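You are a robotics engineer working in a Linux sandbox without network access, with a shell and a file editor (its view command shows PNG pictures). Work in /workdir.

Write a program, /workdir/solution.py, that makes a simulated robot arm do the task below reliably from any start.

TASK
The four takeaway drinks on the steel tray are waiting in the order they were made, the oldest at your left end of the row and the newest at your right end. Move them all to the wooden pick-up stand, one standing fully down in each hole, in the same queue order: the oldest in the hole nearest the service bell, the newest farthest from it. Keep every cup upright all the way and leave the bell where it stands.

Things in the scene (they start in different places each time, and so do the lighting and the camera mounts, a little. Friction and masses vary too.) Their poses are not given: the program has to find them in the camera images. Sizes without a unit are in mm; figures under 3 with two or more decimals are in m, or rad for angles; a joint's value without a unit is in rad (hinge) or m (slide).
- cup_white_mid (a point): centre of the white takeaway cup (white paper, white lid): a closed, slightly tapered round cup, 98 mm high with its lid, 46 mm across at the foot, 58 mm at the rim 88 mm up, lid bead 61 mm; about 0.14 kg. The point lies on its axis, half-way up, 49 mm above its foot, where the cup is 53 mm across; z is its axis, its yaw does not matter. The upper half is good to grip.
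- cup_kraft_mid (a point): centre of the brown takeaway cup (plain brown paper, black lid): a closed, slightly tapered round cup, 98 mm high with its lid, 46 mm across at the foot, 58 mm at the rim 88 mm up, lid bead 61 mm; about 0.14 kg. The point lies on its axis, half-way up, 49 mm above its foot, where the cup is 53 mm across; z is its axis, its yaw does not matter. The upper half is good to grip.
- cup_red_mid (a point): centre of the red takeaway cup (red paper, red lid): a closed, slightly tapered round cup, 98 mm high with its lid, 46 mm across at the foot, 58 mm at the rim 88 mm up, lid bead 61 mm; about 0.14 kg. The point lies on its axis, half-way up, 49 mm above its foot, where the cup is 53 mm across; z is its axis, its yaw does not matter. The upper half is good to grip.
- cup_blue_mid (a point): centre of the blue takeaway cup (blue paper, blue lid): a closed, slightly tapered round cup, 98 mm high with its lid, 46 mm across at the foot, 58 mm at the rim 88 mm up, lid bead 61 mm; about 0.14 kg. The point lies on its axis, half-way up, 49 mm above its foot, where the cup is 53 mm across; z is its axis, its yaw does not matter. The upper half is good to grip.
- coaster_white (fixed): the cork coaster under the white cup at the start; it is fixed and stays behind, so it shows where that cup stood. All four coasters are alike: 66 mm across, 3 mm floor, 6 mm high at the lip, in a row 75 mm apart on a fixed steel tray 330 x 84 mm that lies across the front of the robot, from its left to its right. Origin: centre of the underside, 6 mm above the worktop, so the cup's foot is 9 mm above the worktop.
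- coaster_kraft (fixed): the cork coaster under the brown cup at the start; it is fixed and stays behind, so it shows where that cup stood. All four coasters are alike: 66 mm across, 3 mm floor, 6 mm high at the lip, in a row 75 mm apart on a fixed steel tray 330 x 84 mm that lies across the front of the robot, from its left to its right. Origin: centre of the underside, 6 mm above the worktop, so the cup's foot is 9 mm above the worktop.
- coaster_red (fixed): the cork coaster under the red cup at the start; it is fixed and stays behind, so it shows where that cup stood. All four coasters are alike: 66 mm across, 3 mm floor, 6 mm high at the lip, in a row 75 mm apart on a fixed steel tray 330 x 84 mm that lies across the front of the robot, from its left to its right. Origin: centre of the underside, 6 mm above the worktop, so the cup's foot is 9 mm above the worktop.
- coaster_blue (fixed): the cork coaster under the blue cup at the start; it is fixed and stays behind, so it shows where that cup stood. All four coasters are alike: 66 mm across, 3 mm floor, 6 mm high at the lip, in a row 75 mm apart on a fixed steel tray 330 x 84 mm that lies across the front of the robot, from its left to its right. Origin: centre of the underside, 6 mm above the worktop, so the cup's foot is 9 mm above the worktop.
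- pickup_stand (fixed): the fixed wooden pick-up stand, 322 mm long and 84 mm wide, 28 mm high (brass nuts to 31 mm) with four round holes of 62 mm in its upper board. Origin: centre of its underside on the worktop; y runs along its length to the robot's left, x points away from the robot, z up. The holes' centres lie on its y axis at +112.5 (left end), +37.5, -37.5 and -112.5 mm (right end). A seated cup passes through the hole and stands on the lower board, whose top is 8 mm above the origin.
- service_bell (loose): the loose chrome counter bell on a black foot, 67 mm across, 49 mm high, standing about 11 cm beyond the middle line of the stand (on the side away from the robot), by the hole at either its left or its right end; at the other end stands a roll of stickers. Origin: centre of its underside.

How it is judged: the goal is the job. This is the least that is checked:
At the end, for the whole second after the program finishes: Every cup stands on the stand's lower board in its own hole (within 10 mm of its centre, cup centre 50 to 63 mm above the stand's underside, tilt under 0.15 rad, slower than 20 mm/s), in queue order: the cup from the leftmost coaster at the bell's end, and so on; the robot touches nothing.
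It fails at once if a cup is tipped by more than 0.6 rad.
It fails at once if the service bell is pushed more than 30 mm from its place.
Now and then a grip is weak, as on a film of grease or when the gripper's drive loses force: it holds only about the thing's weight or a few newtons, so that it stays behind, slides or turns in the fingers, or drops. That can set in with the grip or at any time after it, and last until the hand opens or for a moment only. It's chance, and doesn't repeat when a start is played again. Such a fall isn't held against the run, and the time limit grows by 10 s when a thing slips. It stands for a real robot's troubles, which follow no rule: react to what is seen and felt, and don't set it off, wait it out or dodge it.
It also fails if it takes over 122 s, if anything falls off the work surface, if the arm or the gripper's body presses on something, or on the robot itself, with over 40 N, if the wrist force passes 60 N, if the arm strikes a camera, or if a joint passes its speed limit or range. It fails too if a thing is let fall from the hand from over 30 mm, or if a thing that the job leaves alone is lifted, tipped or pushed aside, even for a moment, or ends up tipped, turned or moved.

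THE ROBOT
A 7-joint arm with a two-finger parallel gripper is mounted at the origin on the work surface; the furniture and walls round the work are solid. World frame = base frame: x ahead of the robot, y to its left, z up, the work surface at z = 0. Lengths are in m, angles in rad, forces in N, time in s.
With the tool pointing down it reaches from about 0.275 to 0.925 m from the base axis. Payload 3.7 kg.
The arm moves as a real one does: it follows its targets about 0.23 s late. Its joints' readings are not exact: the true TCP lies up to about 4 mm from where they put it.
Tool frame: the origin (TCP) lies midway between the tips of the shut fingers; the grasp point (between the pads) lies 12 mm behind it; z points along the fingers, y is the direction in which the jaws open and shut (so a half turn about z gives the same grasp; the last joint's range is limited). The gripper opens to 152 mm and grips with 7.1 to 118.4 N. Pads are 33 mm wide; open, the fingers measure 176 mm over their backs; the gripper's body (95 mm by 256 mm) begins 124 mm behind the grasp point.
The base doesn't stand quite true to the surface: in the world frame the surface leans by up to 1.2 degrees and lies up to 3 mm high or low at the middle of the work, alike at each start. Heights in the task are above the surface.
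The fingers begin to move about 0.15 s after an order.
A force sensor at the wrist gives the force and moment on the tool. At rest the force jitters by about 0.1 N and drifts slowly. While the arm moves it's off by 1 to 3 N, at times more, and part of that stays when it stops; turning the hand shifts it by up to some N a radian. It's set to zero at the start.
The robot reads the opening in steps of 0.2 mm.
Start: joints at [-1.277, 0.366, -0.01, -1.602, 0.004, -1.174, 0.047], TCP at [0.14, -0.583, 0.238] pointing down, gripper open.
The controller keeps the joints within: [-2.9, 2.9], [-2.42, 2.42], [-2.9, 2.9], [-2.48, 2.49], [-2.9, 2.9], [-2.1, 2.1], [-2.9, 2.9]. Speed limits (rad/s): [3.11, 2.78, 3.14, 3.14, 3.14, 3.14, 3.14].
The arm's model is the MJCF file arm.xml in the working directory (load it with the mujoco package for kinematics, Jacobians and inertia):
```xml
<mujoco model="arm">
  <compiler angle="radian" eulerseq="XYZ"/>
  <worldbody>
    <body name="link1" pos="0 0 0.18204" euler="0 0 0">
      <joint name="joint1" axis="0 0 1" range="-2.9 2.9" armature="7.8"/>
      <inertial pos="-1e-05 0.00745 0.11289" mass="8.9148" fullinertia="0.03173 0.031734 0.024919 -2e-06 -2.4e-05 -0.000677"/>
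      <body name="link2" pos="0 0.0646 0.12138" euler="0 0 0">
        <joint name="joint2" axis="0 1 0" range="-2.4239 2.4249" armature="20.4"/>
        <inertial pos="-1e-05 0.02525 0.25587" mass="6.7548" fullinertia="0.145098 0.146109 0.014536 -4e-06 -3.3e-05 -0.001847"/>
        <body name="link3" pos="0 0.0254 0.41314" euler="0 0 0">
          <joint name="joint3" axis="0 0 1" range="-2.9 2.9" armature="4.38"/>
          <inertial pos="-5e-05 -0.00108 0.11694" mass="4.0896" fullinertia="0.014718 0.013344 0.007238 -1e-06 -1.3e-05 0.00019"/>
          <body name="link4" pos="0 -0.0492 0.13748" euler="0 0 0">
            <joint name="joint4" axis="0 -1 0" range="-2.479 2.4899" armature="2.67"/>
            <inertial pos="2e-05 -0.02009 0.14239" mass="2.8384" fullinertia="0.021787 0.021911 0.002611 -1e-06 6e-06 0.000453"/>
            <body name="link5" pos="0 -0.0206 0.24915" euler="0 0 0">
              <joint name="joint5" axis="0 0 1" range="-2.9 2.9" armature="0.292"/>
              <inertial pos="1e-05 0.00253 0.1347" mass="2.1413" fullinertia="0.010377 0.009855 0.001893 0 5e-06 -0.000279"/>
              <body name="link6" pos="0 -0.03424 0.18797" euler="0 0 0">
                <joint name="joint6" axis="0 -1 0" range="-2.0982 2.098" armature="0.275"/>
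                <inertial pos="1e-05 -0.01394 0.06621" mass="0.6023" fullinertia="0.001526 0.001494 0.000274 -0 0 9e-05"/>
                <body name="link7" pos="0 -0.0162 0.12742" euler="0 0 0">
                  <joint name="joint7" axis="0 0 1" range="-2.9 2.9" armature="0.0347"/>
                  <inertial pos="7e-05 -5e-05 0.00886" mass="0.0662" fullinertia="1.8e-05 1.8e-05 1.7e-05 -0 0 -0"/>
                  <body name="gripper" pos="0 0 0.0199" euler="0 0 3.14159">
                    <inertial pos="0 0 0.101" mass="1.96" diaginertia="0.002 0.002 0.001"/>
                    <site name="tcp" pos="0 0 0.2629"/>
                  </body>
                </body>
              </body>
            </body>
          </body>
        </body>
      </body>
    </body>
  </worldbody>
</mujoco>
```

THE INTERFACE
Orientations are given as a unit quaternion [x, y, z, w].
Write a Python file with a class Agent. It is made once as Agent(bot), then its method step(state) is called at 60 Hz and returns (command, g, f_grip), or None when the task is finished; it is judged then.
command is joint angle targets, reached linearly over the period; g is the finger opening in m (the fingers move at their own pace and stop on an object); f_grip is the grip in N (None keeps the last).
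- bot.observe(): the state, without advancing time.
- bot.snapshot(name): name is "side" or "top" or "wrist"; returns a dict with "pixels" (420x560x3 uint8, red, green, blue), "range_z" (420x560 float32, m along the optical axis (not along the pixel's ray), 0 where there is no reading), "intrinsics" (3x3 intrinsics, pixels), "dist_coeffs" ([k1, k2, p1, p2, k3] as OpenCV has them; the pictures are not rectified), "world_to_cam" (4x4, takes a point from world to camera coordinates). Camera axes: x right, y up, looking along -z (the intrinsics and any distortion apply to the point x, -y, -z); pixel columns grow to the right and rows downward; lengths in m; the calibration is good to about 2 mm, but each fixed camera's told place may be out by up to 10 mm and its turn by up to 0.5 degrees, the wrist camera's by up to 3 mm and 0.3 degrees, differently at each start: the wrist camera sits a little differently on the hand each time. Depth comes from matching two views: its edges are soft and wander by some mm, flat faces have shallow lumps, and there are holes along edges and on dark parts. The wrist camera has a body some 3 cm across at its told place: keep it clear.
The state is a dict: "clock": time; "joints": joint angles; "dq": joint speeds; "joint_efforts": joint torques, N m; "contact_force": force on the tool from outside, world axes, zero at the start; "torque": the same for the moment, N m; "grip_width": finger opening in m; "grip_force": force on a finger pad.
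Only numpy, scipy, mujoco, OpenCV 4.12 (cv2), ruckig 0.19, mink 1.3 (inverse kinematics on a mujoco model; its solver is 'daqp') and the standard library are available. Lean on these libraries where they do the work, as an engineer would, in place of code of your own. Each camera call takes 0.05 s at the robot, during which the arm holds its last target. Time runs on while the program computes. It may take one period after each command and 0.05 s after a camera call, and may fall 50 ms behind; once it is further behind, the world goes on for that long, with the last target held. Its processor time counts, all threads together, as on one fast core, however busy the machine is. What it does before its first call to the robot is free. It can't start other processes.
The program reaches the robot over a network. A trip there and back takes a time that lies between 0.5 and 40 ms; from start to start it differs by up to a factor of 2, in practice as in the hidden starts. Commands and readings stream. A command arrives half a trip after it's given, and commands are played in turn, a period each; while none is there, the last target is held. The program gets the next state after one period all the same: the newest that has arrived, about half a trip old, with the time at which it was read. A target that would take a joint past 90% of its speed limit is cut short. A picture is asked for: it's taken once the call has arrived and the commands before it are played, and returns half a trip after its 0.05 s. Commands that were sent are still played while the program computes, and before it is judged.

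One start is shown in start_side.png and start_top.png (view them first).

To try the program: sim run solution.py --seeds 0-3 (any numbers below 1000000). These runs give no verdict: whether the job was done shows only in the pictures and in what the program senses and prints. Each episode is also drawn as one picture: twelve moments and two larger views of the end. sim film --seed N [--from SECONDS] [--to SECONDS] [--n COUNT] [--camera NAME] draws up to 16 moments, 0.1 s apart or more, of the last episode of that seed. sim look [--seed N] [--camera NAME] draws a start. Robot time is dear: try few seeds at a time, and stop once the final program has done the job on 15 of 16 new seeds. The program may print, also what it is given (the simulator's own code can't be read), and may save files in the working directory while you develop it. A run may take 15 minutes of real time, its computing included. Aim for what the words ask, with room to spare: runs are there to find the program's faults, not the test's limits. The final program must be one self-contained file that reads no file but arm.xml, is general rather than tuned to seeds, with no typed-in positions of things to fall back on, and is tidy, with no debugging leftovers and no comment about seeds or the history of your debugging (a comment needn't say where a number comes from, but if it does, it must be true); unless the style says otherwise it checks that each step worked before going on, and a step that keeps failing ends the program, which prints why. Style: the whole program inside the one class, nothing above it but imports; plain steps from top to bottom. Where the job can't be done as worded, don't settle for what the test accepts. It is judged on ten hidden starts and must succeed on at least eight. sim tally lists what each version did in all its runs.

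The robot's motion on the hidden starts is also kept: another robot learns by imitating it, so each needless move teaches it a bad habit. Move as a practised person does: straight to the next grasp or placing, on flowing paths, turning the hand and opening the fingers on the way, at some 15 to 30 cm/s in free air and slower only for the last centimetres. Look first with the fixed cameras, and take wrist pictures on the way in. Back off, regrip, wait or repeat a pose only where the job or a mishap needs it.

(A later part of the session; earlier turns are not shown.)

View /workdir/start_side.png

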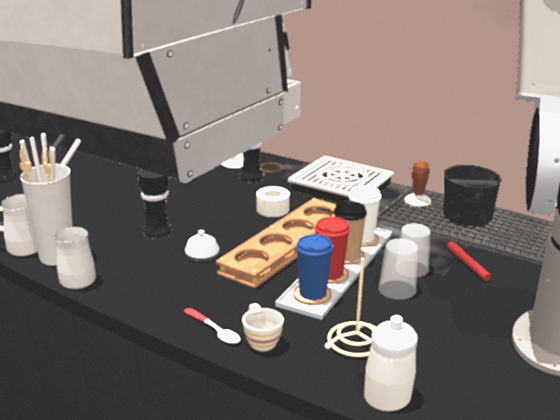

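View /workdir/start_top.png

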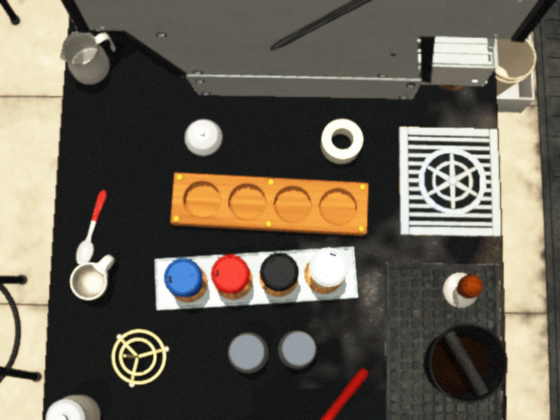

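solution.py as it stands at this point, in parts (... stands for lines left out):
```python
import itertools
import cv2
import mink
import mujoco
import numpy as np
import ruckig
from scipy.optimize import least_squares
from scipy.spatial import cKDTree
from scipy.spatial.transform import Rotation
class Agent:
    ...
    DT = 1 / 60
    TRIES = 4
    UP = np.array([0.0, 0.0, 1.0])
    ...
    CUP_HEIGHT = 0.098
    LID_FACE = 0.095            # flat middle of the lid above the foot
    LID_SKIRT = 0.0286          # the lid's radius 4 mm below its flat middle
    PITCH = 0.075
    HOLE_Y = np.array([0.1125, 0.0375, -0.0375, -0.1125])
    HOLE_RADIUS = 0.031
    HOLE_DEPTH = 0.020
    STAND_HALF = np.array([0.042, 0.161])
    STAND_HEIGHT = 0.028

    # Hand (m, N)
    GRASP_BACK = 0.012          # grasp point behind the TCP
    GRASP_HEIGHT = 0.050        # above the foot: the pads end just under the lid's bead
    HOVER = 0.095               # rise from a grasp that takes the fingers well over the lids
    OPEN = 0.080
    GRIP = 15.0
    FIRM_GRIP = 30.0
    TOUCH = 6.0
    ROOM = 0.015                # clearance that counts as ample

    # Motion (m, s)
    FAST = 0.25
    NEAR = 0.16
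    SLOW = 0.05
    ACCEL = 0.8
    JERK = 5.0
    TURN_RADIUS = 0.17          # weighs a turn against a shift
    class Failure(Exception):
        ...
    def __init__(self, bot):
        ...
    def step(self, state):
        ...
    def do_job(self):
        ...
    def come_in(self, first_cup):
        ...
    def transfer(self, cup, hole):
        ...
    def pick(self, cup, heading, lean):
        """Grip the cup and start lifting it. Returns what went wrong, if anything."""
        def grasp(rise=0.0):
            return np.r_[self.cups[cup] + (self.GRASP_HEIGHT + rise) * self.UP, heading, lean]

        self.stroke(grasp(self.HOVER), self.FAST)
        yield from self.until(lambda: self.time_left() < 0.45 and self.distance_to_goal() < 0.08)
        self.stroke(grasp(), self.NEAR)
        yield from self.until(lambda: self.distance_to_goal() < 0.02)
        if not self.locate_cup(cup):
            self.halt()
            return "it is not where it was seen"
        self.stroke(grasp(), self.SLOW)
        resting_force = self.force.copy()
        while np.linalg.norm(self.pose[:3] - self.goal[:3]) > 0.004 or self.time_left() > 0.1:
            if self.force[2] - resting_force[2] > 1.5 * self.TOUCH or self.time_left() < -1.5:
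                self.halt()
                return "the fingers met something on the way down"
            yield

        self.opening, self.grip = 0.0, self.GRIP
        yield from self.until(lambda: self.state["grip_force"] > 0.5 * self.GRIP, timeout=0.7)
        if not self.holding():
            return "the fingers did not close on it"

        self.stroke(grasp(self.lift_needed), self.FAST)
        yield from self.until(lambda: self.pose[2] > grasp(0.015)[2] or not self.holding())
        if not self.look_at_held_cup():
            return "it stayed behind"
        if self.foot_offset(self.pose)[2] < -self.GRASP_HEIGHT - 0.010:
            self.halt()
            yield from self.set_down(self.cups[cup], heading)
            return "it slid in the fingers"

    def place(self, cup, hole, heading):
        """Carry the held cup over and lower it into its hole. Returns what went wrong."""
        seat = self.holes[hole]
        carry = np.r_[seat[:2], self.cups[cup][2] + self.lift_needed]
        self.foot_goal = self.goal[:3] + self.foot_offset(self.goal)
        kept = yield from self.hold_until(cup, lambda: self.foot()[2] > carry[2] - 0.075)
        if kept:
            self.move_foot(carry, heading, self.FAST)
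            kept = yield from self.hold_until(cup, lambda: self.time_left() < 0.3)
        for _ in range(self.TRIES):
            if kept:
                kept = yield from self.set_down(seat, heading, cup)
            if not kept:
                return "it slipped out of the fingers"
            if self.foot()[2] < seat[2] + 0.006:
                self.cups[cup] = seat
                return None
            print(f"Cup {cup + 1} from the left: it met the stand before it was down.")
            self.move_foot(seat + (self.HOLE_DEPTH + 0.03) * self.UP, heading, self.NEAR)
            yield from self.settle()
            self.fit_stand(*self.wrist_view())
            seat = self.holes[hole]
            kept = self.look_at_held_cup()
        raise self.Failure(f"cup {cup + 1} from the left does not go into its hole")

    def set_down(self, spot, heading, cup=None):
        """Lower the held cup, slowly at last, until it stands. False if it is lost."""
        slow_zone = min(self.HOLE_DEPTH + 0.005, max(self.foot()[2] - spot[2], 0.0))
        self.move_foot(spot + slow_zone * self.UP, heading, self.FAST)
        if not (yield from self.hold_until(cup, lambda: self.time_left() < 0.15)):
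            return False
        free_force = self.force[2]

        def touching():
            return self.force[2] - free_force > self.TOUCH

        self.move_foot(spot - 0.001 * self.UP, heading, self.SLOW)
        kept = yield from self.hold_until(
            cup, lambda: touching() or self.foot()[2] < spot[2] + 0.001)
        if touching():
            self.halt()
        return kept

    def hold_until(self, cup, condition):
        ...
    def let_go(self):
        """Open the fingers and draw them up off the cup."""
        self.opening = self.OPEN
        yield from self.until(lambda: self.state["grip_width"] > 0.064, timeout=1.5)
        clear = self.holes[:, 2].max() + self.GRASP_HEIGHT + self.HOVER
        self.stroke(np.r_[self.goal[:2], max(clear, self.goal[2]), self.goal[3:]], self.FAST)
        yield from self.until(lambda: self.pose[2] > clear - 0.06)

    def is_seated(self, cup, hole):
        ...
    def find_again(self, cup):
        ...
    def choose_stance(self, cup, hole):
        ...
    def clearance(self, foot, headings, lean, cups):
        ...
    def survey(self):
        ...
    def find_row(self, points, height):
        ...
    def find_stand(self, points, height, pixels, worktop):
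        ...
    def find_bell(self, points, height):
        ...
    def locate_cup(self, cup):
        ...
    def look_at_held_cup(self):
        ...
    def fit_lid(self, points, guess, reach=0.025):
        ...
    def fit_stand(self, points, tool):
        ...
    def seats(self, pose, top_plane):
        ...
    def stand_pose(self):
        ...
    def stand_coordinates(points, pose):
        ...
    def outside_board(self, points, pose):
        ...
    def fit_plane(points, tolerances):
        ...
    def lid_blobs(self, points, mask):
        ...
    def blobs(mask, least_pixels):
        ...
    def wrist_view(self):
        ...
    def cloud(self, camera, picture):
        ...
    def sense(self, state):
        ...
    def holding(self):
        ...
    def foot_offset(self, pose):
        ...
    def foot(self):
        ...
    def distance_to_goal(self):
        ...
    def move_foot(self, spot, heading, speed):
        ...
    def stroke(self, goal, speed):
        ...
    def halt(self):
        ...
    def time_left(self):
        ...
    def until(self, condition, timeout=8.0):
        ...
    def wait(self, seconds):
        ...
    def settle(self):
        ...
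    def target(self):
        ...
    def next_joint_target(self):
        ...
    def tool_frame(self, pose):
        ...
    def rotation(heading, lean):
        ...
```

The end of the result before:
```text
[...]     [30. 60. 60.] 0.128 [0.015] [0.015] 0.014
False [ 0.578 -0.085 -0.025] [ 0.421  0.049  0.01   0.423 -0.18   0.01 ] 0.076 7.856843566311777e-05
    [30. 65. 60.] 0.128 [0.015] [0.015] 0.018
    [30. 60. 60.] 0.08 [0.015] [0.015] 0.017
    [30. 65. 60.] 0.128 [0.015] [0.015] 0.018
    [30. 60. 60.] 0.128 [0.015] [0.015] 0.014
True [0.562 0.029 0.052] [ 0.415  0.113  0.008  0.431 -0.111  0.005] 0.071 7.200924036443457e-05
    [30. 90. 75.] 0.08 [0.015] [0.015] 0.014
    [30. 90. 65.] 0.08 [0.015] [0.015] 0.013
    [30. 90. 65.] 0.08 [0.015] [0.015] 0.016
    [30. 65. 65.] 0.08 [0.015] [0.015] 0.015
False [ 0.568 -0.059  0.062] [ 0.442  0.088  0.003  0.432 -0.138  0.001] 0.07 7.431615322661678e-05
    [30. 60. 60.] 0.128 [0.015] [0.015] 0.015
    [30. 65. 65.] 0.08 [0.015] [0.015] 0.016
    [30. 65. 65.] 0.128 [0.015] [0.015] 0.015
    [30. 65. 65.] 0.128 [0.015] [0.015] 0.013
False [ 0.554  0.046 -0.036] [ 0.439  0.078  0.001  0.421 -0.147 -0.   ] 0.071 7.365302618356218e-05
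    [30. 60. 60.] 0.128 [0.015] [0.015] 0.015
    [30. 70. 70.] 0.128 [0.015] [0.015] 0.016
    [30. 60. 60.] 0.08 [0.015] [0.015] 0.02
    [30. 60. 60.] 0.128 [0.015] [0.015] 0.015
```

```bash
cd /workdir; cat > hook.py <<'E'

import pickle, time, os
Base=Agent
class Spy:
    def __init__(s,b,a): s.b=b;s.a=a
    def snapshot(s,n):
        p=s.b.snapshot(n);s.a.pics.append((s.a.state['clock'],n,p));return p
class Agent(Base):
    def __init__(s,bot):
        s.log=[];s.pics=[];s.ev=[];super().__init__(Spy(bot,s));s.tag=int(time.time()*1000)%10**8;s.saved=0
    def step(s,st):
        r=super().step(st)
        s.log.append(dict(st,pose=s.pose,tgt=s.target(),g=s.opening,cups=s.cups.copy(),holes=s.holes.copy(),fih=getattr(s,'foot_in_hand',None)))
        if r is None:
            print('tag',s.tag);pickle.dump((s.log,s.pics,s.clutter.data+s.clutter_shift),open(f'rec/r{s.tag}.pkl','wb'))
        return r
    def P(s,*a): print('%.2f'%s.state['clock'],*[np.round(x,1) if not isinstance(x,str) else x for x in a])
    def locate_cup(s,c):
        o=s.cups[c].copy();r=super().locate_cup(c);s.P('locate',c,str(r),(s.cups[c]-o)*1000,np.degrees(getattr(s,'cup_tilt',0)));return r
    def look_at_held_cup(s):
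        r=super().look_at_held_cup();s.P('held',str(r),s.foot_offset(s.pose)*1000 if r else '',s.held_width*1000,s.state['grip_force']);return r
    def fit_stand(s,*a):
        o=s.holes.copy();r=super().fit_stand(*a);s.P('stand',str(r),s.clutter_shift*1000,(s.holes-o)[[0,3]].ravel()*1000);return r
    def choose_stance(s,*a):
        r=super().choose_stance(*a);s.P('stance',a,np.degrees(r),s.lift_needed*1000);return r
    def halt(s): s.P('halt',s.force);super().halt()
E
cat solution.py hook.py > dev.py; sim run dev.py --seeds 0-1
```

```text
seed 0: ran (29.1 s)
  peaks (forces smoothed over 0.04 s; joint_speed as a share of its limit): {'wrist_N': 7.21, 'joint_speed': 0.56}
  printed:
    0.00 stance [3 0] [30. 60. 60.] 128.0
    2.22 stand True [-2.2 -6.  -2.8] [ 1.2 -1.3 -0.  -2.3 -1.5 -1.4]
    2.22 stance [3 0] [30. 60. 60.] 128.0
    2.63 locate 3 True [0.5 0.8 0.1] 0.5
    4.24 held True [  0.1  -0.1 -51.1] 55.2 14.2
    8.31 locate 3 True [-0.2 -0.1 -0.2] 0.4
    8.31 stance [2 1] [30. 65. 65.] 128.0
    9.74 locate 2 True [-0.5  0.1  0.4] 0.3
    11.38 held True [ -0.1   0.4 -51.2] 55.5 14.2
    14.94 locate 2 True [ 0.5 -0.4 -0.2] 0.7
    14.94 stance [1 2] [30. 65. 65.] 80.0
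    15.96 locate 1 True [-0.   0.9  0.6] 0.3
    17.62 held True [  0.3  -0.2 -51.1] 55.3 14.2
    20.63 locate 1 True [ 1.   2.3 -0. ] 0.3
    20.63 stance [0 3] [30. 65. 65.] 128.0
    21.73 locate 0 True [0.2 1.5 0.8] 0.3
    23.48 held True [ -0.1  -1.1 -51. ] 55.6 14.6
    27.18 locate 0 True [0.6 0.1 0. ] 0.3
    Done: all four cups stand in their holes in queue order.
    tag 15160927
seed 1: ran (28.02 s, 0.09 s of it while the program computed)
  peaks (forces smoothed over 0.04 s; joint_speed as a share of its limit): {'wrist_N': 11.44, 'joint_speed': 0.52}
  printed:
    0.00 stance [0 0] [30. 90. 75.] 80.0
    2.41 stand True [  7.6 -16.7   5. ] [-0.5 -2.7 -1.8 -1.8 -2.7 -0.8]
    2.41 stance [0 0] [30. 90. 75.] 80.0
    3.71 locate 0 True [-0.6  1.2 -0.6] 0.3
    5.34 held True [ -0.3  -0.4 -51. ] 55.8 13.9
    8.41 locate 0 True [-0.8  1.7  0.6] 0.3
    8.41 stance [1 1] [30. 90. 65.] 80.0
    9.61 locate 1 True [ 0.5  1.3 -1.4] 0.3
    11.22 held True [  0.1   0.2 -51.2] 55.8 13.6
    14.30 locate 1 True [-0.9  1.8  0.4] 0.3
    14.30 stance [2 2] [30. 90. 70.] 80.0
    15.48 locate 2 True [-1.2  0.8  1. ] 0.4
    17.10 held True [ -0.    1.2 -51. ] 55.3 14.1
    20.15 locate 2 True [-0.8 -0.2  0. ] 0.4
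    20.15 stance [3 3] [30. 65. 65.] 80.0
    21.30 locate 3 True [0.5 1.1 0.3] 0.2
    22.95 held True [ -0.3   0.8 -51.1] 55.6 13.6
    26.01 locate 3 True [-0.2 -0.1 -0.2] 0.3
    Done: all four cups stand in their holes in queue order.
    tag 15160805
seed 0 drawn, picture: /workdir/pics/film_10_0.png
seed 1 drawn, picture: /workdir/pics/film_10_1.png
2 run
```

View /workdir/pics/film_10_0.png

```bash
cd /workdir; cat > an.py <<'E'
import sys,pickle,numpy as np,cv2,itertools
from scipy.spatial import cKDTree
import solution
A=solution.Agent
def load(t): return pickle.load(open(f'rec/r{t}.pkl','rb'))
def clear(log,cl):
    tr=cKDTree(cl);out=[]
    for l in log:
        p=l['pose'];R=A.rotation(*p[3:]);w=l['grip_width']/2
        zs=np.linspace(.012,-.11,14);fo=np.interp(-zs,[.045,.07,.11],[0,.006,.001]);fi=np.interp(-zs,[.033,.034,.045,.07,.11],[0,.003,.003,.009,.004])
        F=np.array([(x,s*y,z) for z,o,i in zip(zs,fo,fi) for x in(-.0165,0,.0165) for s in(-1,1) for y in(w+i,w+.012+o)])@R.T+p[:3]
        B=np.array(list(itertools.product((-.0475,0,.0475),(-.128,0,.128),np.linspace(-.124,-.23,5))))@R.T+p[:3]
        def cd(P,c):
            x,y,z=(P-c).T;return np.maximum(np.hypot(x,y)-np.interp(z,[0,.084,.086],[.023,.029,.0305]),z-.098).min()
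        held=l['g']==0 or w<.036
        cups=l['cups'];own=np.argmin(np.linalg.norm(cups[:,:2]-p[:2],axis=1))
        if l['g']==0:
            if not out or not out[-1][5]: mine=own
        elif held: mine=own
        oth=[c for i,c in enumerate(cups) if not(held and i==mine)]
        f=min(cd(F,c) for c in oth);h=1
        if held:
            a=np.linspace(0,6.28,24);C=np.vstack([np.c_[r*np.cos(a),r*np.sin(a),z+0*a] for r,z in((.023,0),(.026,.044),(.0305,.088))])+p[:3]-[0,0,.051]
            h=min(cd(C,c) for c in oth)
        out.append((l['clock'],f,h,tr.query(np.vstack([B,F]))[0].min(),0,held))
    return np.array(out)
if __name__=='__main__':
  for t in sys.argv[1:]:
    log,pics,cl=load(t);T=np.array([l['clock'] for l in log]);P=np.array([l['pose'] for l in log])
    c=clear(log,cl);print(t,'min clear fingers/cups, cup/cups, hand/clutter',[(round(c[:,i].min()*1000,1),round(T[c[:,i].argmin()],2)) for i in(1,2,3)])
    Pi=np.c_[[np.interp(T+.04,T,P[:,i])-np.interp(T-.04,T,P[:,i]) for i in range(3)]].T/.08
    S=[('speed',np.linalg.norm(Pi,axis=1),0,.4),('z',P[:,2],0,.25),('fz',[l['contact_force'][2] for l in log],-6,14),('width',[l['grip_width'] for l in log],.05,.085),('gripF',[l['grip_force'] for l in log],0,35),('fingerclear',c[:,1],0,.03)]
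    im=np.full((150*len(S)+400,1700,3),255,np.uint8);k=1650/T[-1]
    for s in range(int(T[-1])+1): cv2.line(im,(int(s*k),0),(int(s*k),150*len(S)),(220,220,220));cv2.putText(im,str(s),(int(s*k),12),0,.4,0)
    for i,(n,v,lo,hi) in enumerate(S):
        cv2.polylines(im,[np.c_[T*k,150*(i+1)-150*np.clip((np.array(v)-lo)/(hi-lo),0,1)].astype(np.int32)],0,(200,0,0));cv2.putText(im,f'{n} {lo}..{hi}',(5,150*i+28),0,.5,(0,0,200));cv2.line(im,(0,150*(i+1)),(1700,150*(i+1)),0)
    H=im.shape[0]
    cv2.polylines(im,[np.c_[300-P[:,1]*1400,H-P[:,2]*1400].astype(np.int32)],0,0);cv2.polylines(im,[np.c_[700+P[:,0]*1400,H-P[:,2]*1400].astype(np.int32)],0,(0,0,200))
    cv2.imwrite('a.png',im)
E
python an.py 15160805 15160927
```

View /workdir/a.png

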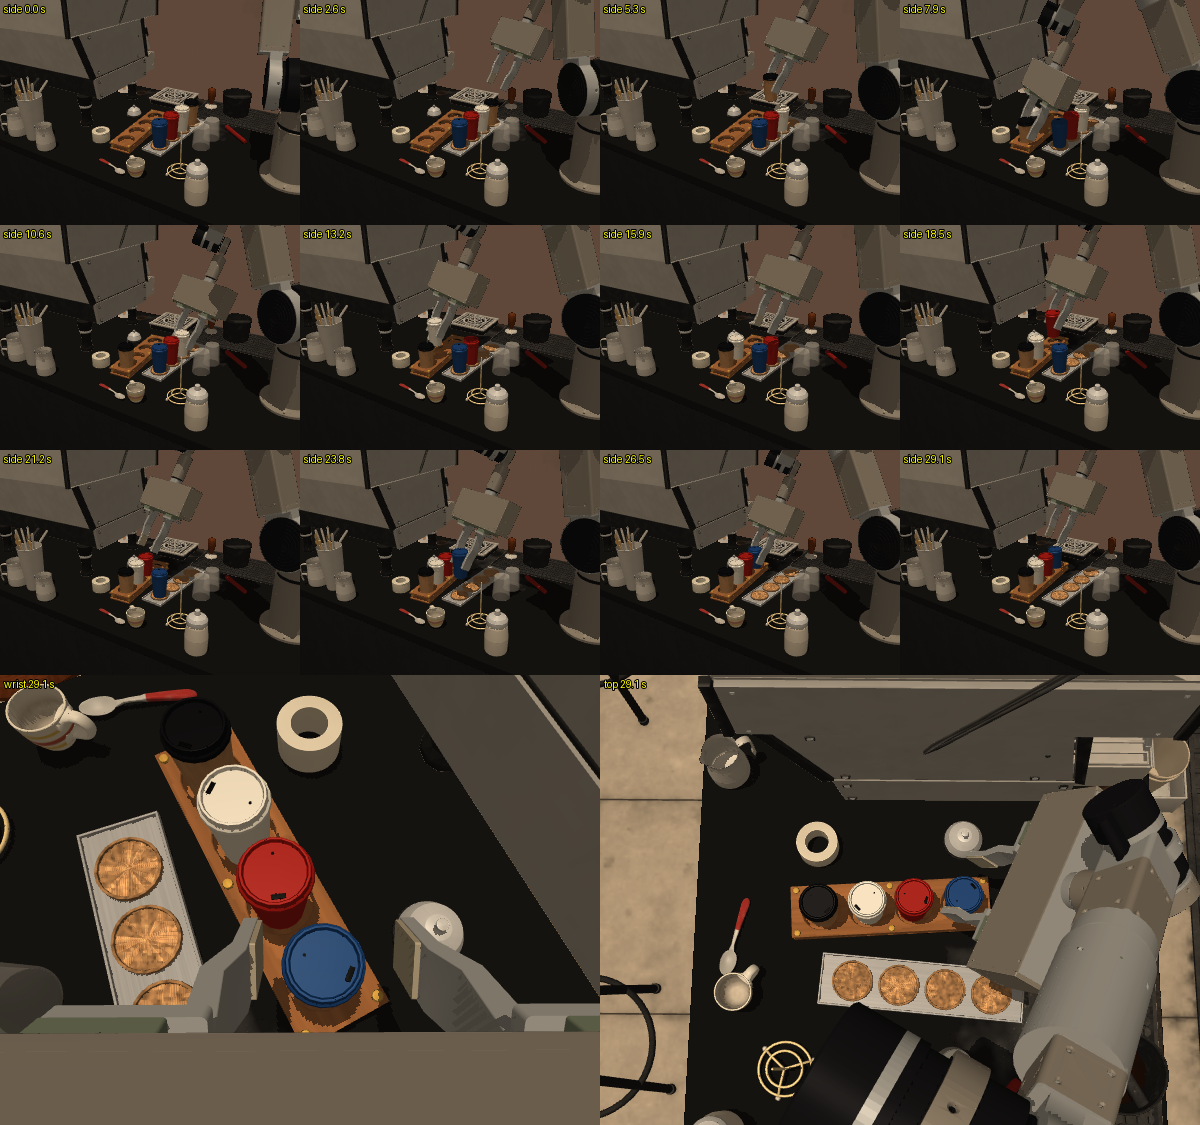

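```text
15160805 min clear fingers/cups, cup/cups, hand/clutter [(np.float64(2.9), np.float64(20.07)), (np.float64(12.3), np.float64(16.58)), (np.float64(18.3), np.float64(18.47))]
15160927 min clear fingers/cups, cup/cups, hand/clutter [(np.float64(3.0), np.float64(27.1)), (np.float64(8.9), np.float64(4.24)), (np.float64(26.0), np.float64(25.32))]
```

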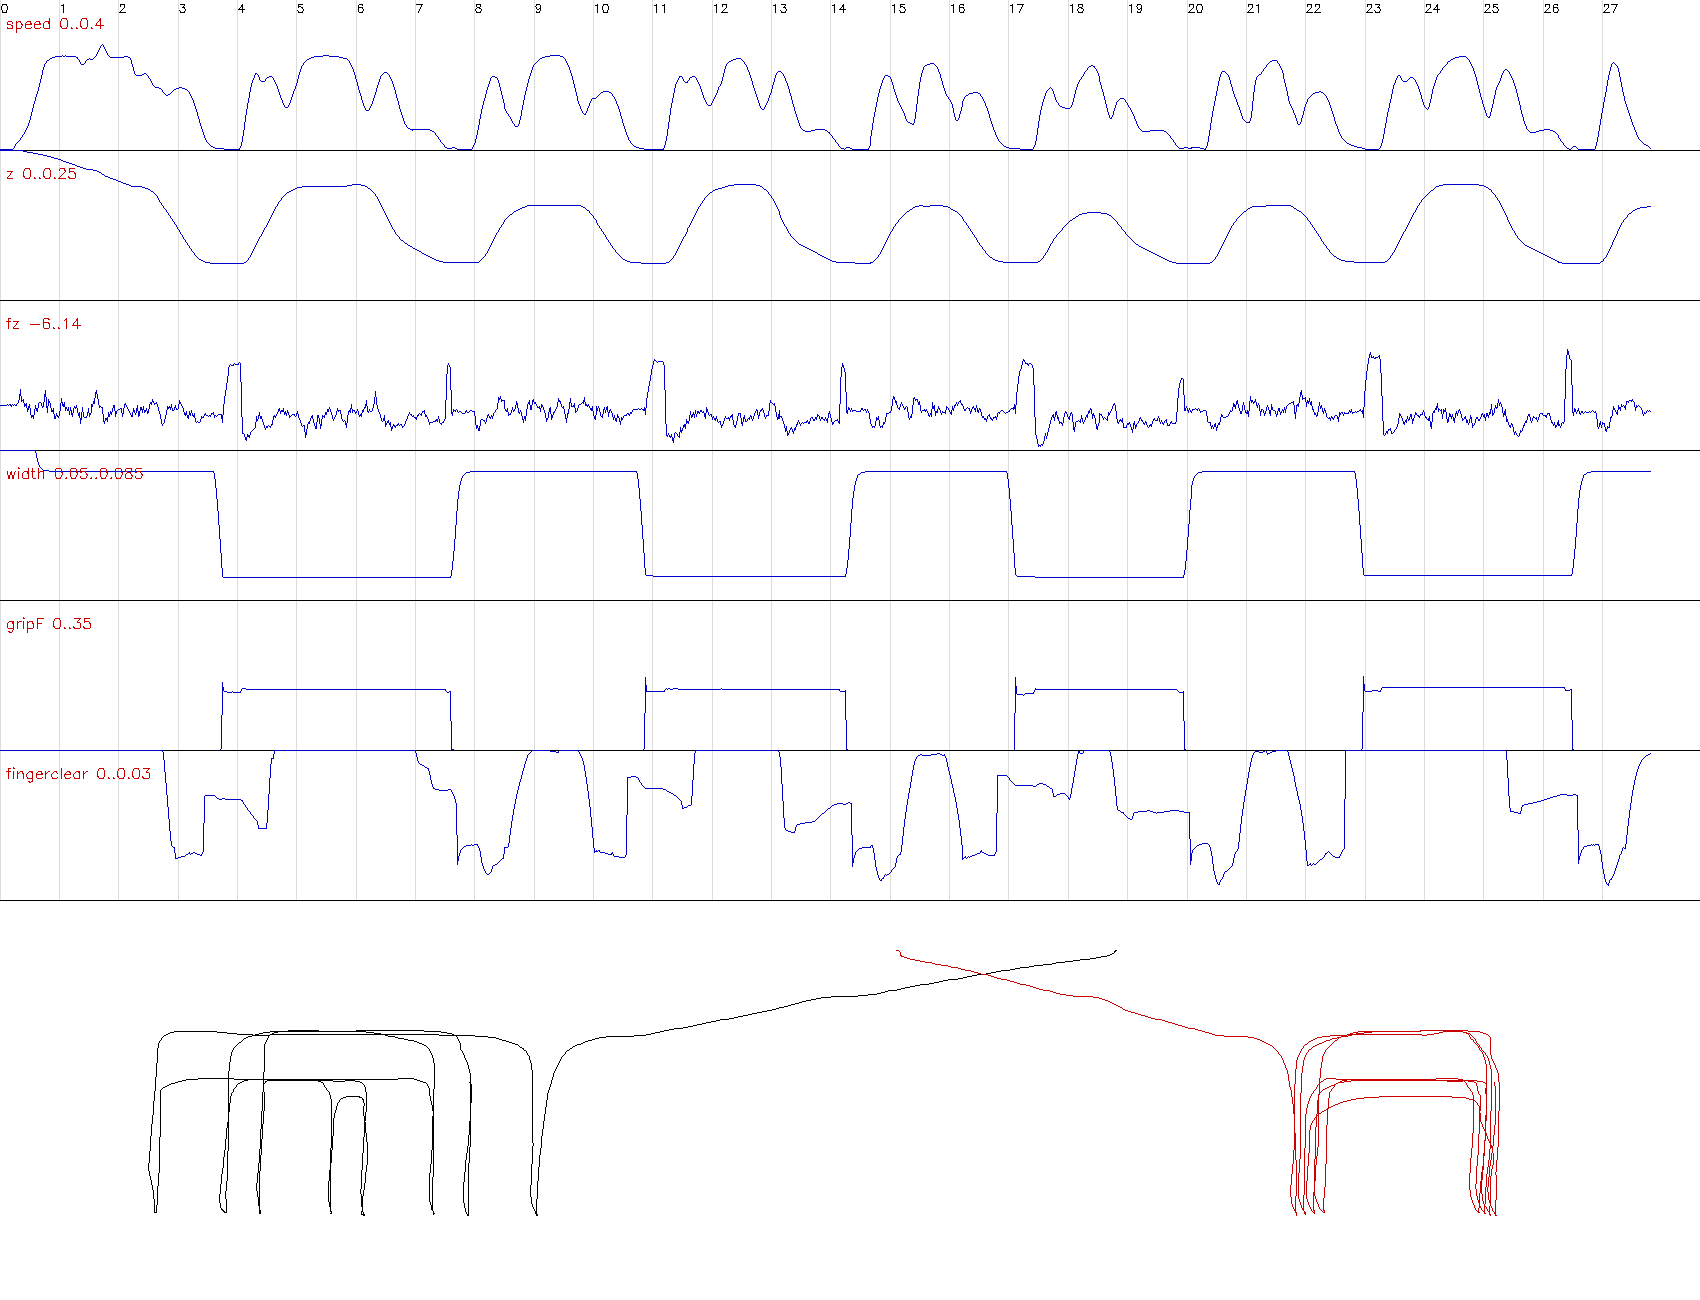

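```bash
cd /workdir; cat > lag.py <<'E'
import pickle,glob,numpy as np
from scipy.optimize import least_squares
np.set_printoptions(precision=1,suppress=True,linewidth=200)
for f in sorted(glob.glob('rec/s*')):
  log,_=pickle.load(open(f,'rb'))
  T=np.array([l[0]['clock'] for l in log]);Q=np.array([l[0]['joints'] for l in log]);C=np.array([l[2] for l in log])
  t=np.arange(0,T[-1],.002);idx=np.searchsorted(T,t,side='right')-1
  from scipy.signal import lfilter
  for j in (0,1,3,4,5,6):
    def sim(p):
        u=np.interp(t-p[0],t,C[idx,j])-C[0,j]
        for tau in p[1:]:
            a=np.exp(-.002/abs(tau));u=lfilter([1-a],[1,-a],u)
        return np.interp(T,t,u)+C[0,j]-Q[:,j]
    r=least_squares(sim,[.05,.1,.05]);print(j,r.x*1000,round(r.x.sum(),3),round(np.abs(r.fun).max()*1000,1))
log=pickle.load(open('rec/r15160927.pkl','rb'))[0]
for l in log:
    if 26.7<l['clock']<27.7 and round(l['clock']*60)%3==0: print(round(l['clock'],2),l['pose']*1000,(l['pose']-l['tgt'])*1000,l['dq']*100)
E
python lag.py
```

```text
0 [109.4 125.3  -8.1] 0.227 7.5
1 [136.7 118.5  -1.2] 0.254 5.9
3 [119.9 126.7  -0. ] 0.247 7.3
4 [104.4 149.5  -1.1] 0.253 6.7
5 [102.  138.1   6.6] 0.247 5.7
6 [ 58.4 123.9  50.7] 0.233 3.7
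0 [114.9 125.8   2.4] 0.243 7.3
1 [142.8 115.   -0.8] 0.257 6.2
3 [116.  125.3   3.9] 0.245 8.4
4 [103.3 151.3  -1.3] 0.253 7.0
5 [107.6 137.9   1. ] 0.247 5.6
6 [ 57.3 123.   52.7] 0.233 3.7
26.75 [ 568.7 -120.5   60.3 1134.6  523.6] [ 0.6 -0.2 -5.8  0.2  0. ] [-0.3 -0.   0.   0.   0.  -0.1 -0. ]
26.8 [ 568.7 -120.5   60.3 1134.6  523.6] [  0.6  -0.2 -11.6   0.2   0. ] [ 0.1  0.  -0.2 -0.2 -0.1 -0.4  0.2]
26.85 [ 568.7 -120.5   60.3 1134.6  523.6] [  0.6  -0.2 -19.4   0.1   0. ] [-0.2  0.2  0.1  0.1 -0.   0.2  0. ]
26.9 [ 568.7 -120.5   60.3 1131.2  523.7] [  0.6  -0.2 -28.9  -3.3   0.1] [ 0.1 -0.1 -0.2  0.2 -0.  -0.4 10.8]
26.95 [ 568.1 -119.5   61.4 1127.3  525.5] [ -0.    0.8 -38.4  -7.2   1.9] [  0.3  -6.1   0.3   0.4  -2.9 -14.2  15. ]
27.0 [ 566.1 -118.1   64.8 1127.1  526.9] [ -2.    2.2 -46.1  -7.3   3.3] [ -0.3 -14.8  -0.3   0.1 -13.8 -20.7  19.5]
27.05 [ 563.7 -117.1   70.6 1128.4  527.2] [ -4.4   3.2 -51.1  -6.1   3.6] [ -0.1 -23.4  -0.1   1.1 -16.4 -25.7  23.7]
27.1 [ 562.8 -116.8   79.1 1129.5  527.3] [ -5.4   3.5 -52.8  -5.    3.7] [  0.1 -29.2   0.    8.6 -17.  -28.   26.6]
27.15 [ 563.7 -117.7   89.7 1130.   527. ] [ -4.5   2.6 -50.9  -4.5   3.4] [ -0.1 -32.5  -0.1  13.5 -17.2 -29.4  28.4]
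27.25 [ 566.7 -120.1  112.8 1130.3  526.1] [ -1.5   0.2 -34.7  -4.2   2.5] [ -0.3 -31.4   0.   14.9 -15.9 -30.2  27.5]
27.3 [ 567.8 -121.   123.1 1130.5  525.6] [ -0.4  -0.7 -29.1  -3.9   2. ] [  0.2 -25.9   0.2  12.3 -12.9 -24.8  22.6]
27.35 [ 568.4 -121.7  131.5 1130.5  525.1] [  0.2  -1.4 -23.6  -3.9   1.5] [ -0.1 -20.2  -0.2  10.3 -11.3 -21.7  19.9]
27.4 [ 568.4 -122.1  138.1 1130.5  524.8] [  0.3  -1.8 -18.3  -4.    1.2] [ -0.2 -15.9   0.    8.3  -9.7 -19.5  17.3]
27.45 [ 568.3 -122.2  143.4 1130.5  524.6] [  0.1  -1.9 -13.3  -4.    1. ] [ -0.1 -12.2   0.1   7.3  -7.8 -16.6  14.2]
27.5 [ 568.1 -122.3  147.5 1130.5  524.4] [-0.  -2.  -9.2 -4.   0.8] [  0.   -9.1  -0.    6.1  -6.1 -12.9  11.2]
27.55 [ 568.  -122.4  150.5 1130.4  524.2] [-0.1 -2.1 -6.2 -4.   0.6] [ 0.2 -6.2  0.1  3.9 -4.5 -9.3  8.1]
27.6 [ 567.9 -122.5  152.6 1130.4  524.1] [-0.3 -2.2 -4.1 -4.1  0.5] [ 0.1 -4.  -0.2  3.1 -3.1 -6.5  5.7]
27.65 [ 567.8 -122.2  153.9 1130.9  524. ] [-0.3 -1.9 -2.8 -3.6  0.4] [ 1.2 -2.3 -0.   1.9 -2.1 -4.4  4. ]
```

```bash
cd /workdir; python - <<'E'
s=open('solution.py').read()
s=s.replace("OPEN = 0.080","OPEN = 0.086")
s=s.replace("self.pose[2] > clear - 0.06)","self.pose[2] > clear - 0.075)")
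s=s.replace("cup, lambda: self.time_left() < 0.3)","cup, lambda: self.time_left() < 0.42)")
s=s.replace("self.foot()[2] > carry[2] - 0.075","self.foot()[2] > carry[2] - 0.085")
s=s.replace("self.goal[:3]) > 0.004 or self.time_left() > 0.1:","self.goal[:3]) > 0.008:")
s=s.replace("""        if touching():
            self.halt()
        return kept
""","""        if kept and touching():
            self.halt()
            if self.foot()[2] > spot[2] + 0.004:
                kept = self.look_at_held_cup()
        return kept
""")
open('solution.py','w').write(s)
E
cat solution.py hook.py > dev.py; sim run dev.py --seeds 2-7 | tee out.txt; python an.py $(grep tag out.txt | awk '{print $2}') | sed 's/np.float64//g'
```

```text
seed 2: ran (28.76 s, 0.07 s of it while the program computed)
  peaks (forces smoothed over 0.04 s; joint_speed as a share of its limit): {'wrist_N': 12.66, 'joint_speed': 0.56}
  printed:
    0.00 stance [3 0] [30. 60. 60.] 128.0
    2.23 stand True [-5.  -7.  -5.5] [ 1.6 -4.  -1.6 -1.2 -3.8 -2.2]
    2.23 stance [3 0] [30. 60. 60.] 128.0
    2.62 locate 3 True [0.1 0.9 0. ] 0.2
    4.22 held True [ -0.7  -1.7 -49.9] 54.2 15.0
    7.91 locate 3 True [-1.7 -1.2 -0.8] 0.6
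    7.91 stance [2 1] [30. 60. 60.] 128.0
    9.26 locate 2 True [ 0.8  1.1 -0.6] 0.3
    10.86 held True [ -0.7   0.1 -51.4] 55.2 14.9
    14.12 locate 2 True [ 0.4  1.  -0.8] 0.7
    14.12 stance [1 2] [30. 65. 65.] 128.0
    15.20 locate 1 True [ 0.3 -0.2  0.1] 0.3
    16.82 held True [ -0.2  -0.1 -51.5] 55.5 14.5
    20.07 locate 1 True [-0.6 -1.  -0.9] 0.4
    20.07 stance [0 3] [30. 60. 60.] 128.0
    21.38 locate 0 True [ 0.9  1.6 -0.9] 0.7
    23.05 held True [ -5.7 -10.4 -47.5] 54.5 15.0
    26.70 locate 0 True [ 0.8  0.  -0.9] 0.2
    Done: all four cups stand in their holes in queue order.
    tag 15293968
seed 3: ran (20.08 s, 0.07 s of it while the program computed)
  peaks (forces smoothed over 0.04 s; joint_speed as a share of its limit): {'wrist_N': 41.73, 'joint_speed': 0.55}
  printed:
    0.00 stance [3 0] [30. 65. 60.] 128.0
    2.16 stand True [0.6 4.4 2.3] [-1.9 -1.2  0.8 -1.5 -1.2 -1.2]
    2.16 stance [3 0] [30. 65. 60.] 128.0
    2.64 locate 3 True [-0.1  1.2 -0. ] 0.6
    4.17 held True [ -1.6  -3.  -51.9] 57.1 14.7
    7.79 locate 3 True [ 0.1  0.7 -0. ] 0.4
    7.79 stance [2 1] [30. 60. 60.] 80.0
    9.12 locate 2 True [ 0.7  1.6 -0.5] 0.4
    10.71 held True [ -9.7 -14.1 -50.9] 57.1 15.0
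    11.33 held True [-12.6  -9.5 -54.8] 57.7 15.0
    12.97 held True [-11.7  -9.2 -52.9] 57.1 22.4
    13.17 held True [ -7.2 -11.5 -44.2] 53.3 30.0
    13.55 halt [-0.4 -1.9  6.4]
    13.55 held True [ -7.2 -11.5 -43.9] 53.3 29.5
    Cup 3 from the left: it met the stand before it was down.
    14.57 stand True [0.6 4.4 2.3] [2.8 2.8 1.1 0.4 2.9 0.1]
    14.57 held True [ -5.5  -9.6 -44. ] 53.1 29.9
    15.81 halt [-0.6 -1.2  7.5]
    15.81 held False  53.1 29.2
    Cup 3 from the left: it slipped out of the fingers.
    Stopped: cup 3 from the left is no longer to be seen standing upright.
    tag 15293979
seed 4: ran (28.32 s, 0.07 s of it while the program computed)
  peaks (forces smoothed over 0.04 s; joint_speed as a share of its limit): {'wrist_N': 29.06, 'joint_speed': 0.57}
  printed:
    0.00 stance [3 0] [30. 60. 60.] 128.0
    2.27 stand True [10.2 -6.7  9.4] [-1.1  1.  -0.9 -0.2  1.  -0.8]
    2.27 stance [3 0] [30. 60. 60.] 128.0
    2.74 locate 3 True [0.3 1.4 0.2] 0.4
    4.29 held True [  0.2   0.3 -51.6] 56.1 14.2
    8.22 locate 3 True [-0.2 -0.4  0.5] 0.4
    8.22 stance [2 1] [30. 75. 75.] 128.0
    9.78 locate 2 True [-0.5  3.7  1. ] 0.3
    11.38 held True [ -0.5   1.2 -51.6] 55.8 14.0
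    14.78 locate 2 True [-0.1  0.9  0.1] 0.3
    14.78 stance [1 2] [30. 60. 60.] 80.0
    15.85 locate 1 True [1.4 2.6 0.3] 0.4
    17.50 held True [ -0.5  -2.5 -49.2] 54.1 15.1
    19.47 halt [-0.2 -2.7 10.7]
    20.23 locate 1 True [ 0.6  1.9 -0. ] 0.2
    20.23 stance [0 3] [30. 60. 60.] 128.0
    21.23 locate 0 True [1.9 2.5 1.1] 0.5
    22.92 held True [ -0.4  -0.7 -52. ] 55.6 14.3
    26.24 locate 0 True [-0.4 -0.8 -0.5] 0.3
    Done: all four cups stand in their holes in queue order.
    tag 15293876
seed 5: ran (28.35 s, 0.06 s of it while the program computed)
  peaks (forces smoothed over 0.04 s; joint_speed as a share of its limit): {'wrist_N': 10.5, 'joint_speed': 0.56}
  printed:
    0.00 stance [3 0] [30. 60. 60.] 128.0
    2.33 stand True [ 5.1 -0.7  8.4] [-0.6 -1.4 -0.1  0.3 -1.3 -0.7]
    2.33 stance [3 0] [30. 60. 60.] 128.0
    2.79 locate 3 True [-0.4  1.4  0.2] 0.5
    4.34 held True [  0.    0.3 -51.1] 56.4 13.9
    7.84 locate 3 True [ 0.3 -0.3  0.3] 0.6
    7.84 stance [2 1] [30. 65. 65.] 80.0
    9.03 locate 2 True [ 0.4 -0.1  0.8] 0.5
    10.62 held True [  0.1   1.1 -51.2] 56.4 13.5
    13.49 locate 2 True [ 0.9 -0.3  0.1] 0.6
    13.49 stance [1 2] [30. 65. 65.] 128.0
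    14.52 locate 1 True [0.5 0.4 0.6] 0.2
    16.15 held True [ -1.7  -2.1 -48.6] 54.7 15.0
    19.48 locate 1 True [-1.2 -0.8  0.1] 0.6
    19.48 stance [0 3] [30. 65. 65.] 128.0
    20.87 locate 0 True [-1.1  1.4  1. ] 0.5
    22.53 held True [  0.4   0.5 -51.2] 56.6 13.7
    26.30 locate 0 True [-0.4 -1.7 -0.3] 0.4
    Done: all four cups stand in their holes in queue order.
    tag 15293799
seed 6: ran (26.3 s)
  peaks (forces smoothed over 0.04 s; joint_speed as a share of its limit): {'wrist_N': 23.51, 'joint_speed': 0.52}
  printed:
    0.00 stance [0 0] [30. 85. 85.] 80.0
    2.23 stand True [-0.1 -1.6  0.3] [ 3.  -0.2  1.1 -0.1 -0.2 -0.5]
    2.23 stance [0 0] [30. 80. 70.] 80.0
    3.59 locate 0 True [2.4 0.7 1.2] 0.5
    5.16 held True [ -2.1   1.  -50.3] 55.5 15.0
    7.21 halt [-4.  -3.8  9.6]
    7.97 locate 0 True [1. 3. 0.] 0.4
    7.97 stance [1 1] [30. 85. 80.] 80.0
    9.09 locate 1 True [3.1 0.7 3.1] 0.2
    10.65 held True [  4.3   3.4 -55.7] 54.5 14.9
    12.65 halt [-1.2 -4.5  8.8]
    13.38 locate 1 True [ 0.4  0.3 -0.3] 0.2
    13.38 stance [2 2] [30. 85. 85.] 80.0
    14.43 locate 2 True [3.7 0.8 2. ] 0.0
    16.02 held True [ -1.   -1.3 -51.2] 56.9 13.8
    18.82 locate 2 True [ 0.1 -0.4 -0.6] 0.3
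    18.82 stance [3 3] [30. 60. 60.] 80.0
    19.89 locate 3 True [0.5 1.1 0.2] 0.4
    21.48 held True [ -1.6   0.2 -51.3] 56.3 14.8
    24.31 locate 3 True [ 0.3 -0.5 -0.7] 0.4
    Done: all four cups stand in their holes in queue order.
    tag 15347275
seed 7: ran (26.46 s)
  peaks (forces smoothed over 0.04 s; joint_speed as a share of its limit): {'wrist_N': 8.99, 'joint_speed': 0.52}
  printed:
    0.00 stance [0 0] [30. 85. 85.] 80.0
    2.34 stand True [-1.3 -2.5  4.3] [ 2.  -4.8 -2.7 -3.  -5.2 -2.5]
    2.34 stance [0 0] [30. 85. 85.] 80.0
    3.69 locate 0 True [ 1.1  1.3 -0.2] 0.7
    5.26 held True [ -0.6  -6.6 -51.5] 56.8 13.2
    7.26 halt [-1.7 -2.2  4.2]
    8.01 locate 0 True [-0.5  2.2  0.5] 0.2
    8.01 stance [1 1] [30. 80. 75.] 80.0
    9.06 locate 1 True [ 0.5 -1.2  0.7] 0.1
    10.64 held True [ -0.9  -3.7 -51.8] 56.8 15.0
    13.42 locate 1 True [-0.5  1.6  0.2] 0.3
    13.42 stance [2 2] [30. 80. 80.] 80.0
    14.52 locate 2 True [3.2 1.2 0.3] 0.2
    16.10 held True [ -0.7  -0.7 -51.5] 56.0 13.8
    18.93 locate 2 True [-0.1 -0.4 -0.3] 0.2
    18.93 stance [3 3] [30. 65. 65.] 80.0
    20.04 locate 3 True [0.8 1.  0.4] 0.3
    21.62 held True [ -1.1  -0.2 -51.6] 56.6 13.8
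    24.48 locate 3 True [-0.2 -0.5 -0.6] 0.3
    Done: all four cups stand in their holes in queue order.
    tag 15357189
seed 2 drawn, picture: /workdir/pics/film_16_2.png
seed 3 drawn, picture: /workdir/pics/film_16_3.png
seed 4 drawn, picture: /workdir/pics/film_16_4.png
seed 5 drawn, picture: /workdir/pics/film_16_5.png
seed 6 drawn, picture: /workdir/pics/film_16_6.png
seed 7 drawn, picture: /workdir/pics/film_16_7.png
6 run
15293968 min clear fingers/cups, cup/cups, hand/clutter [((5.3), (25.15)), ((2.7), (25.88)), ((17.3), (6.16))]
15293979 min clear fingers/cups, cup/cups, hand/clutter [((1.2), (13.92)), ((1.0), (14.14)), ((11.2), (12.43))]
15293876 min clear fingers/cups, cup/cups, hand/clutter [((5.5), (20.2)), ((6.0), (4.29)), ((20.4), (13.13))]
15293799 min clear fingers/cups, cup/cups, hand/clutter [((5.8), (13.49)), ((9.4), (15.32)), ((17.1), (24.58))]
15347275 min clear fingers/cups, cup/cups, hand/clutter [((2.6), (13.38)), ((12.2), (18.21)), ((17.0), (17.49))]
15357189 min clear fingers/cups, cup/cups, hand/clutter [((6.5), (7.99)), ((11.4), (12.65)), ((18.4), (17.58))]
```

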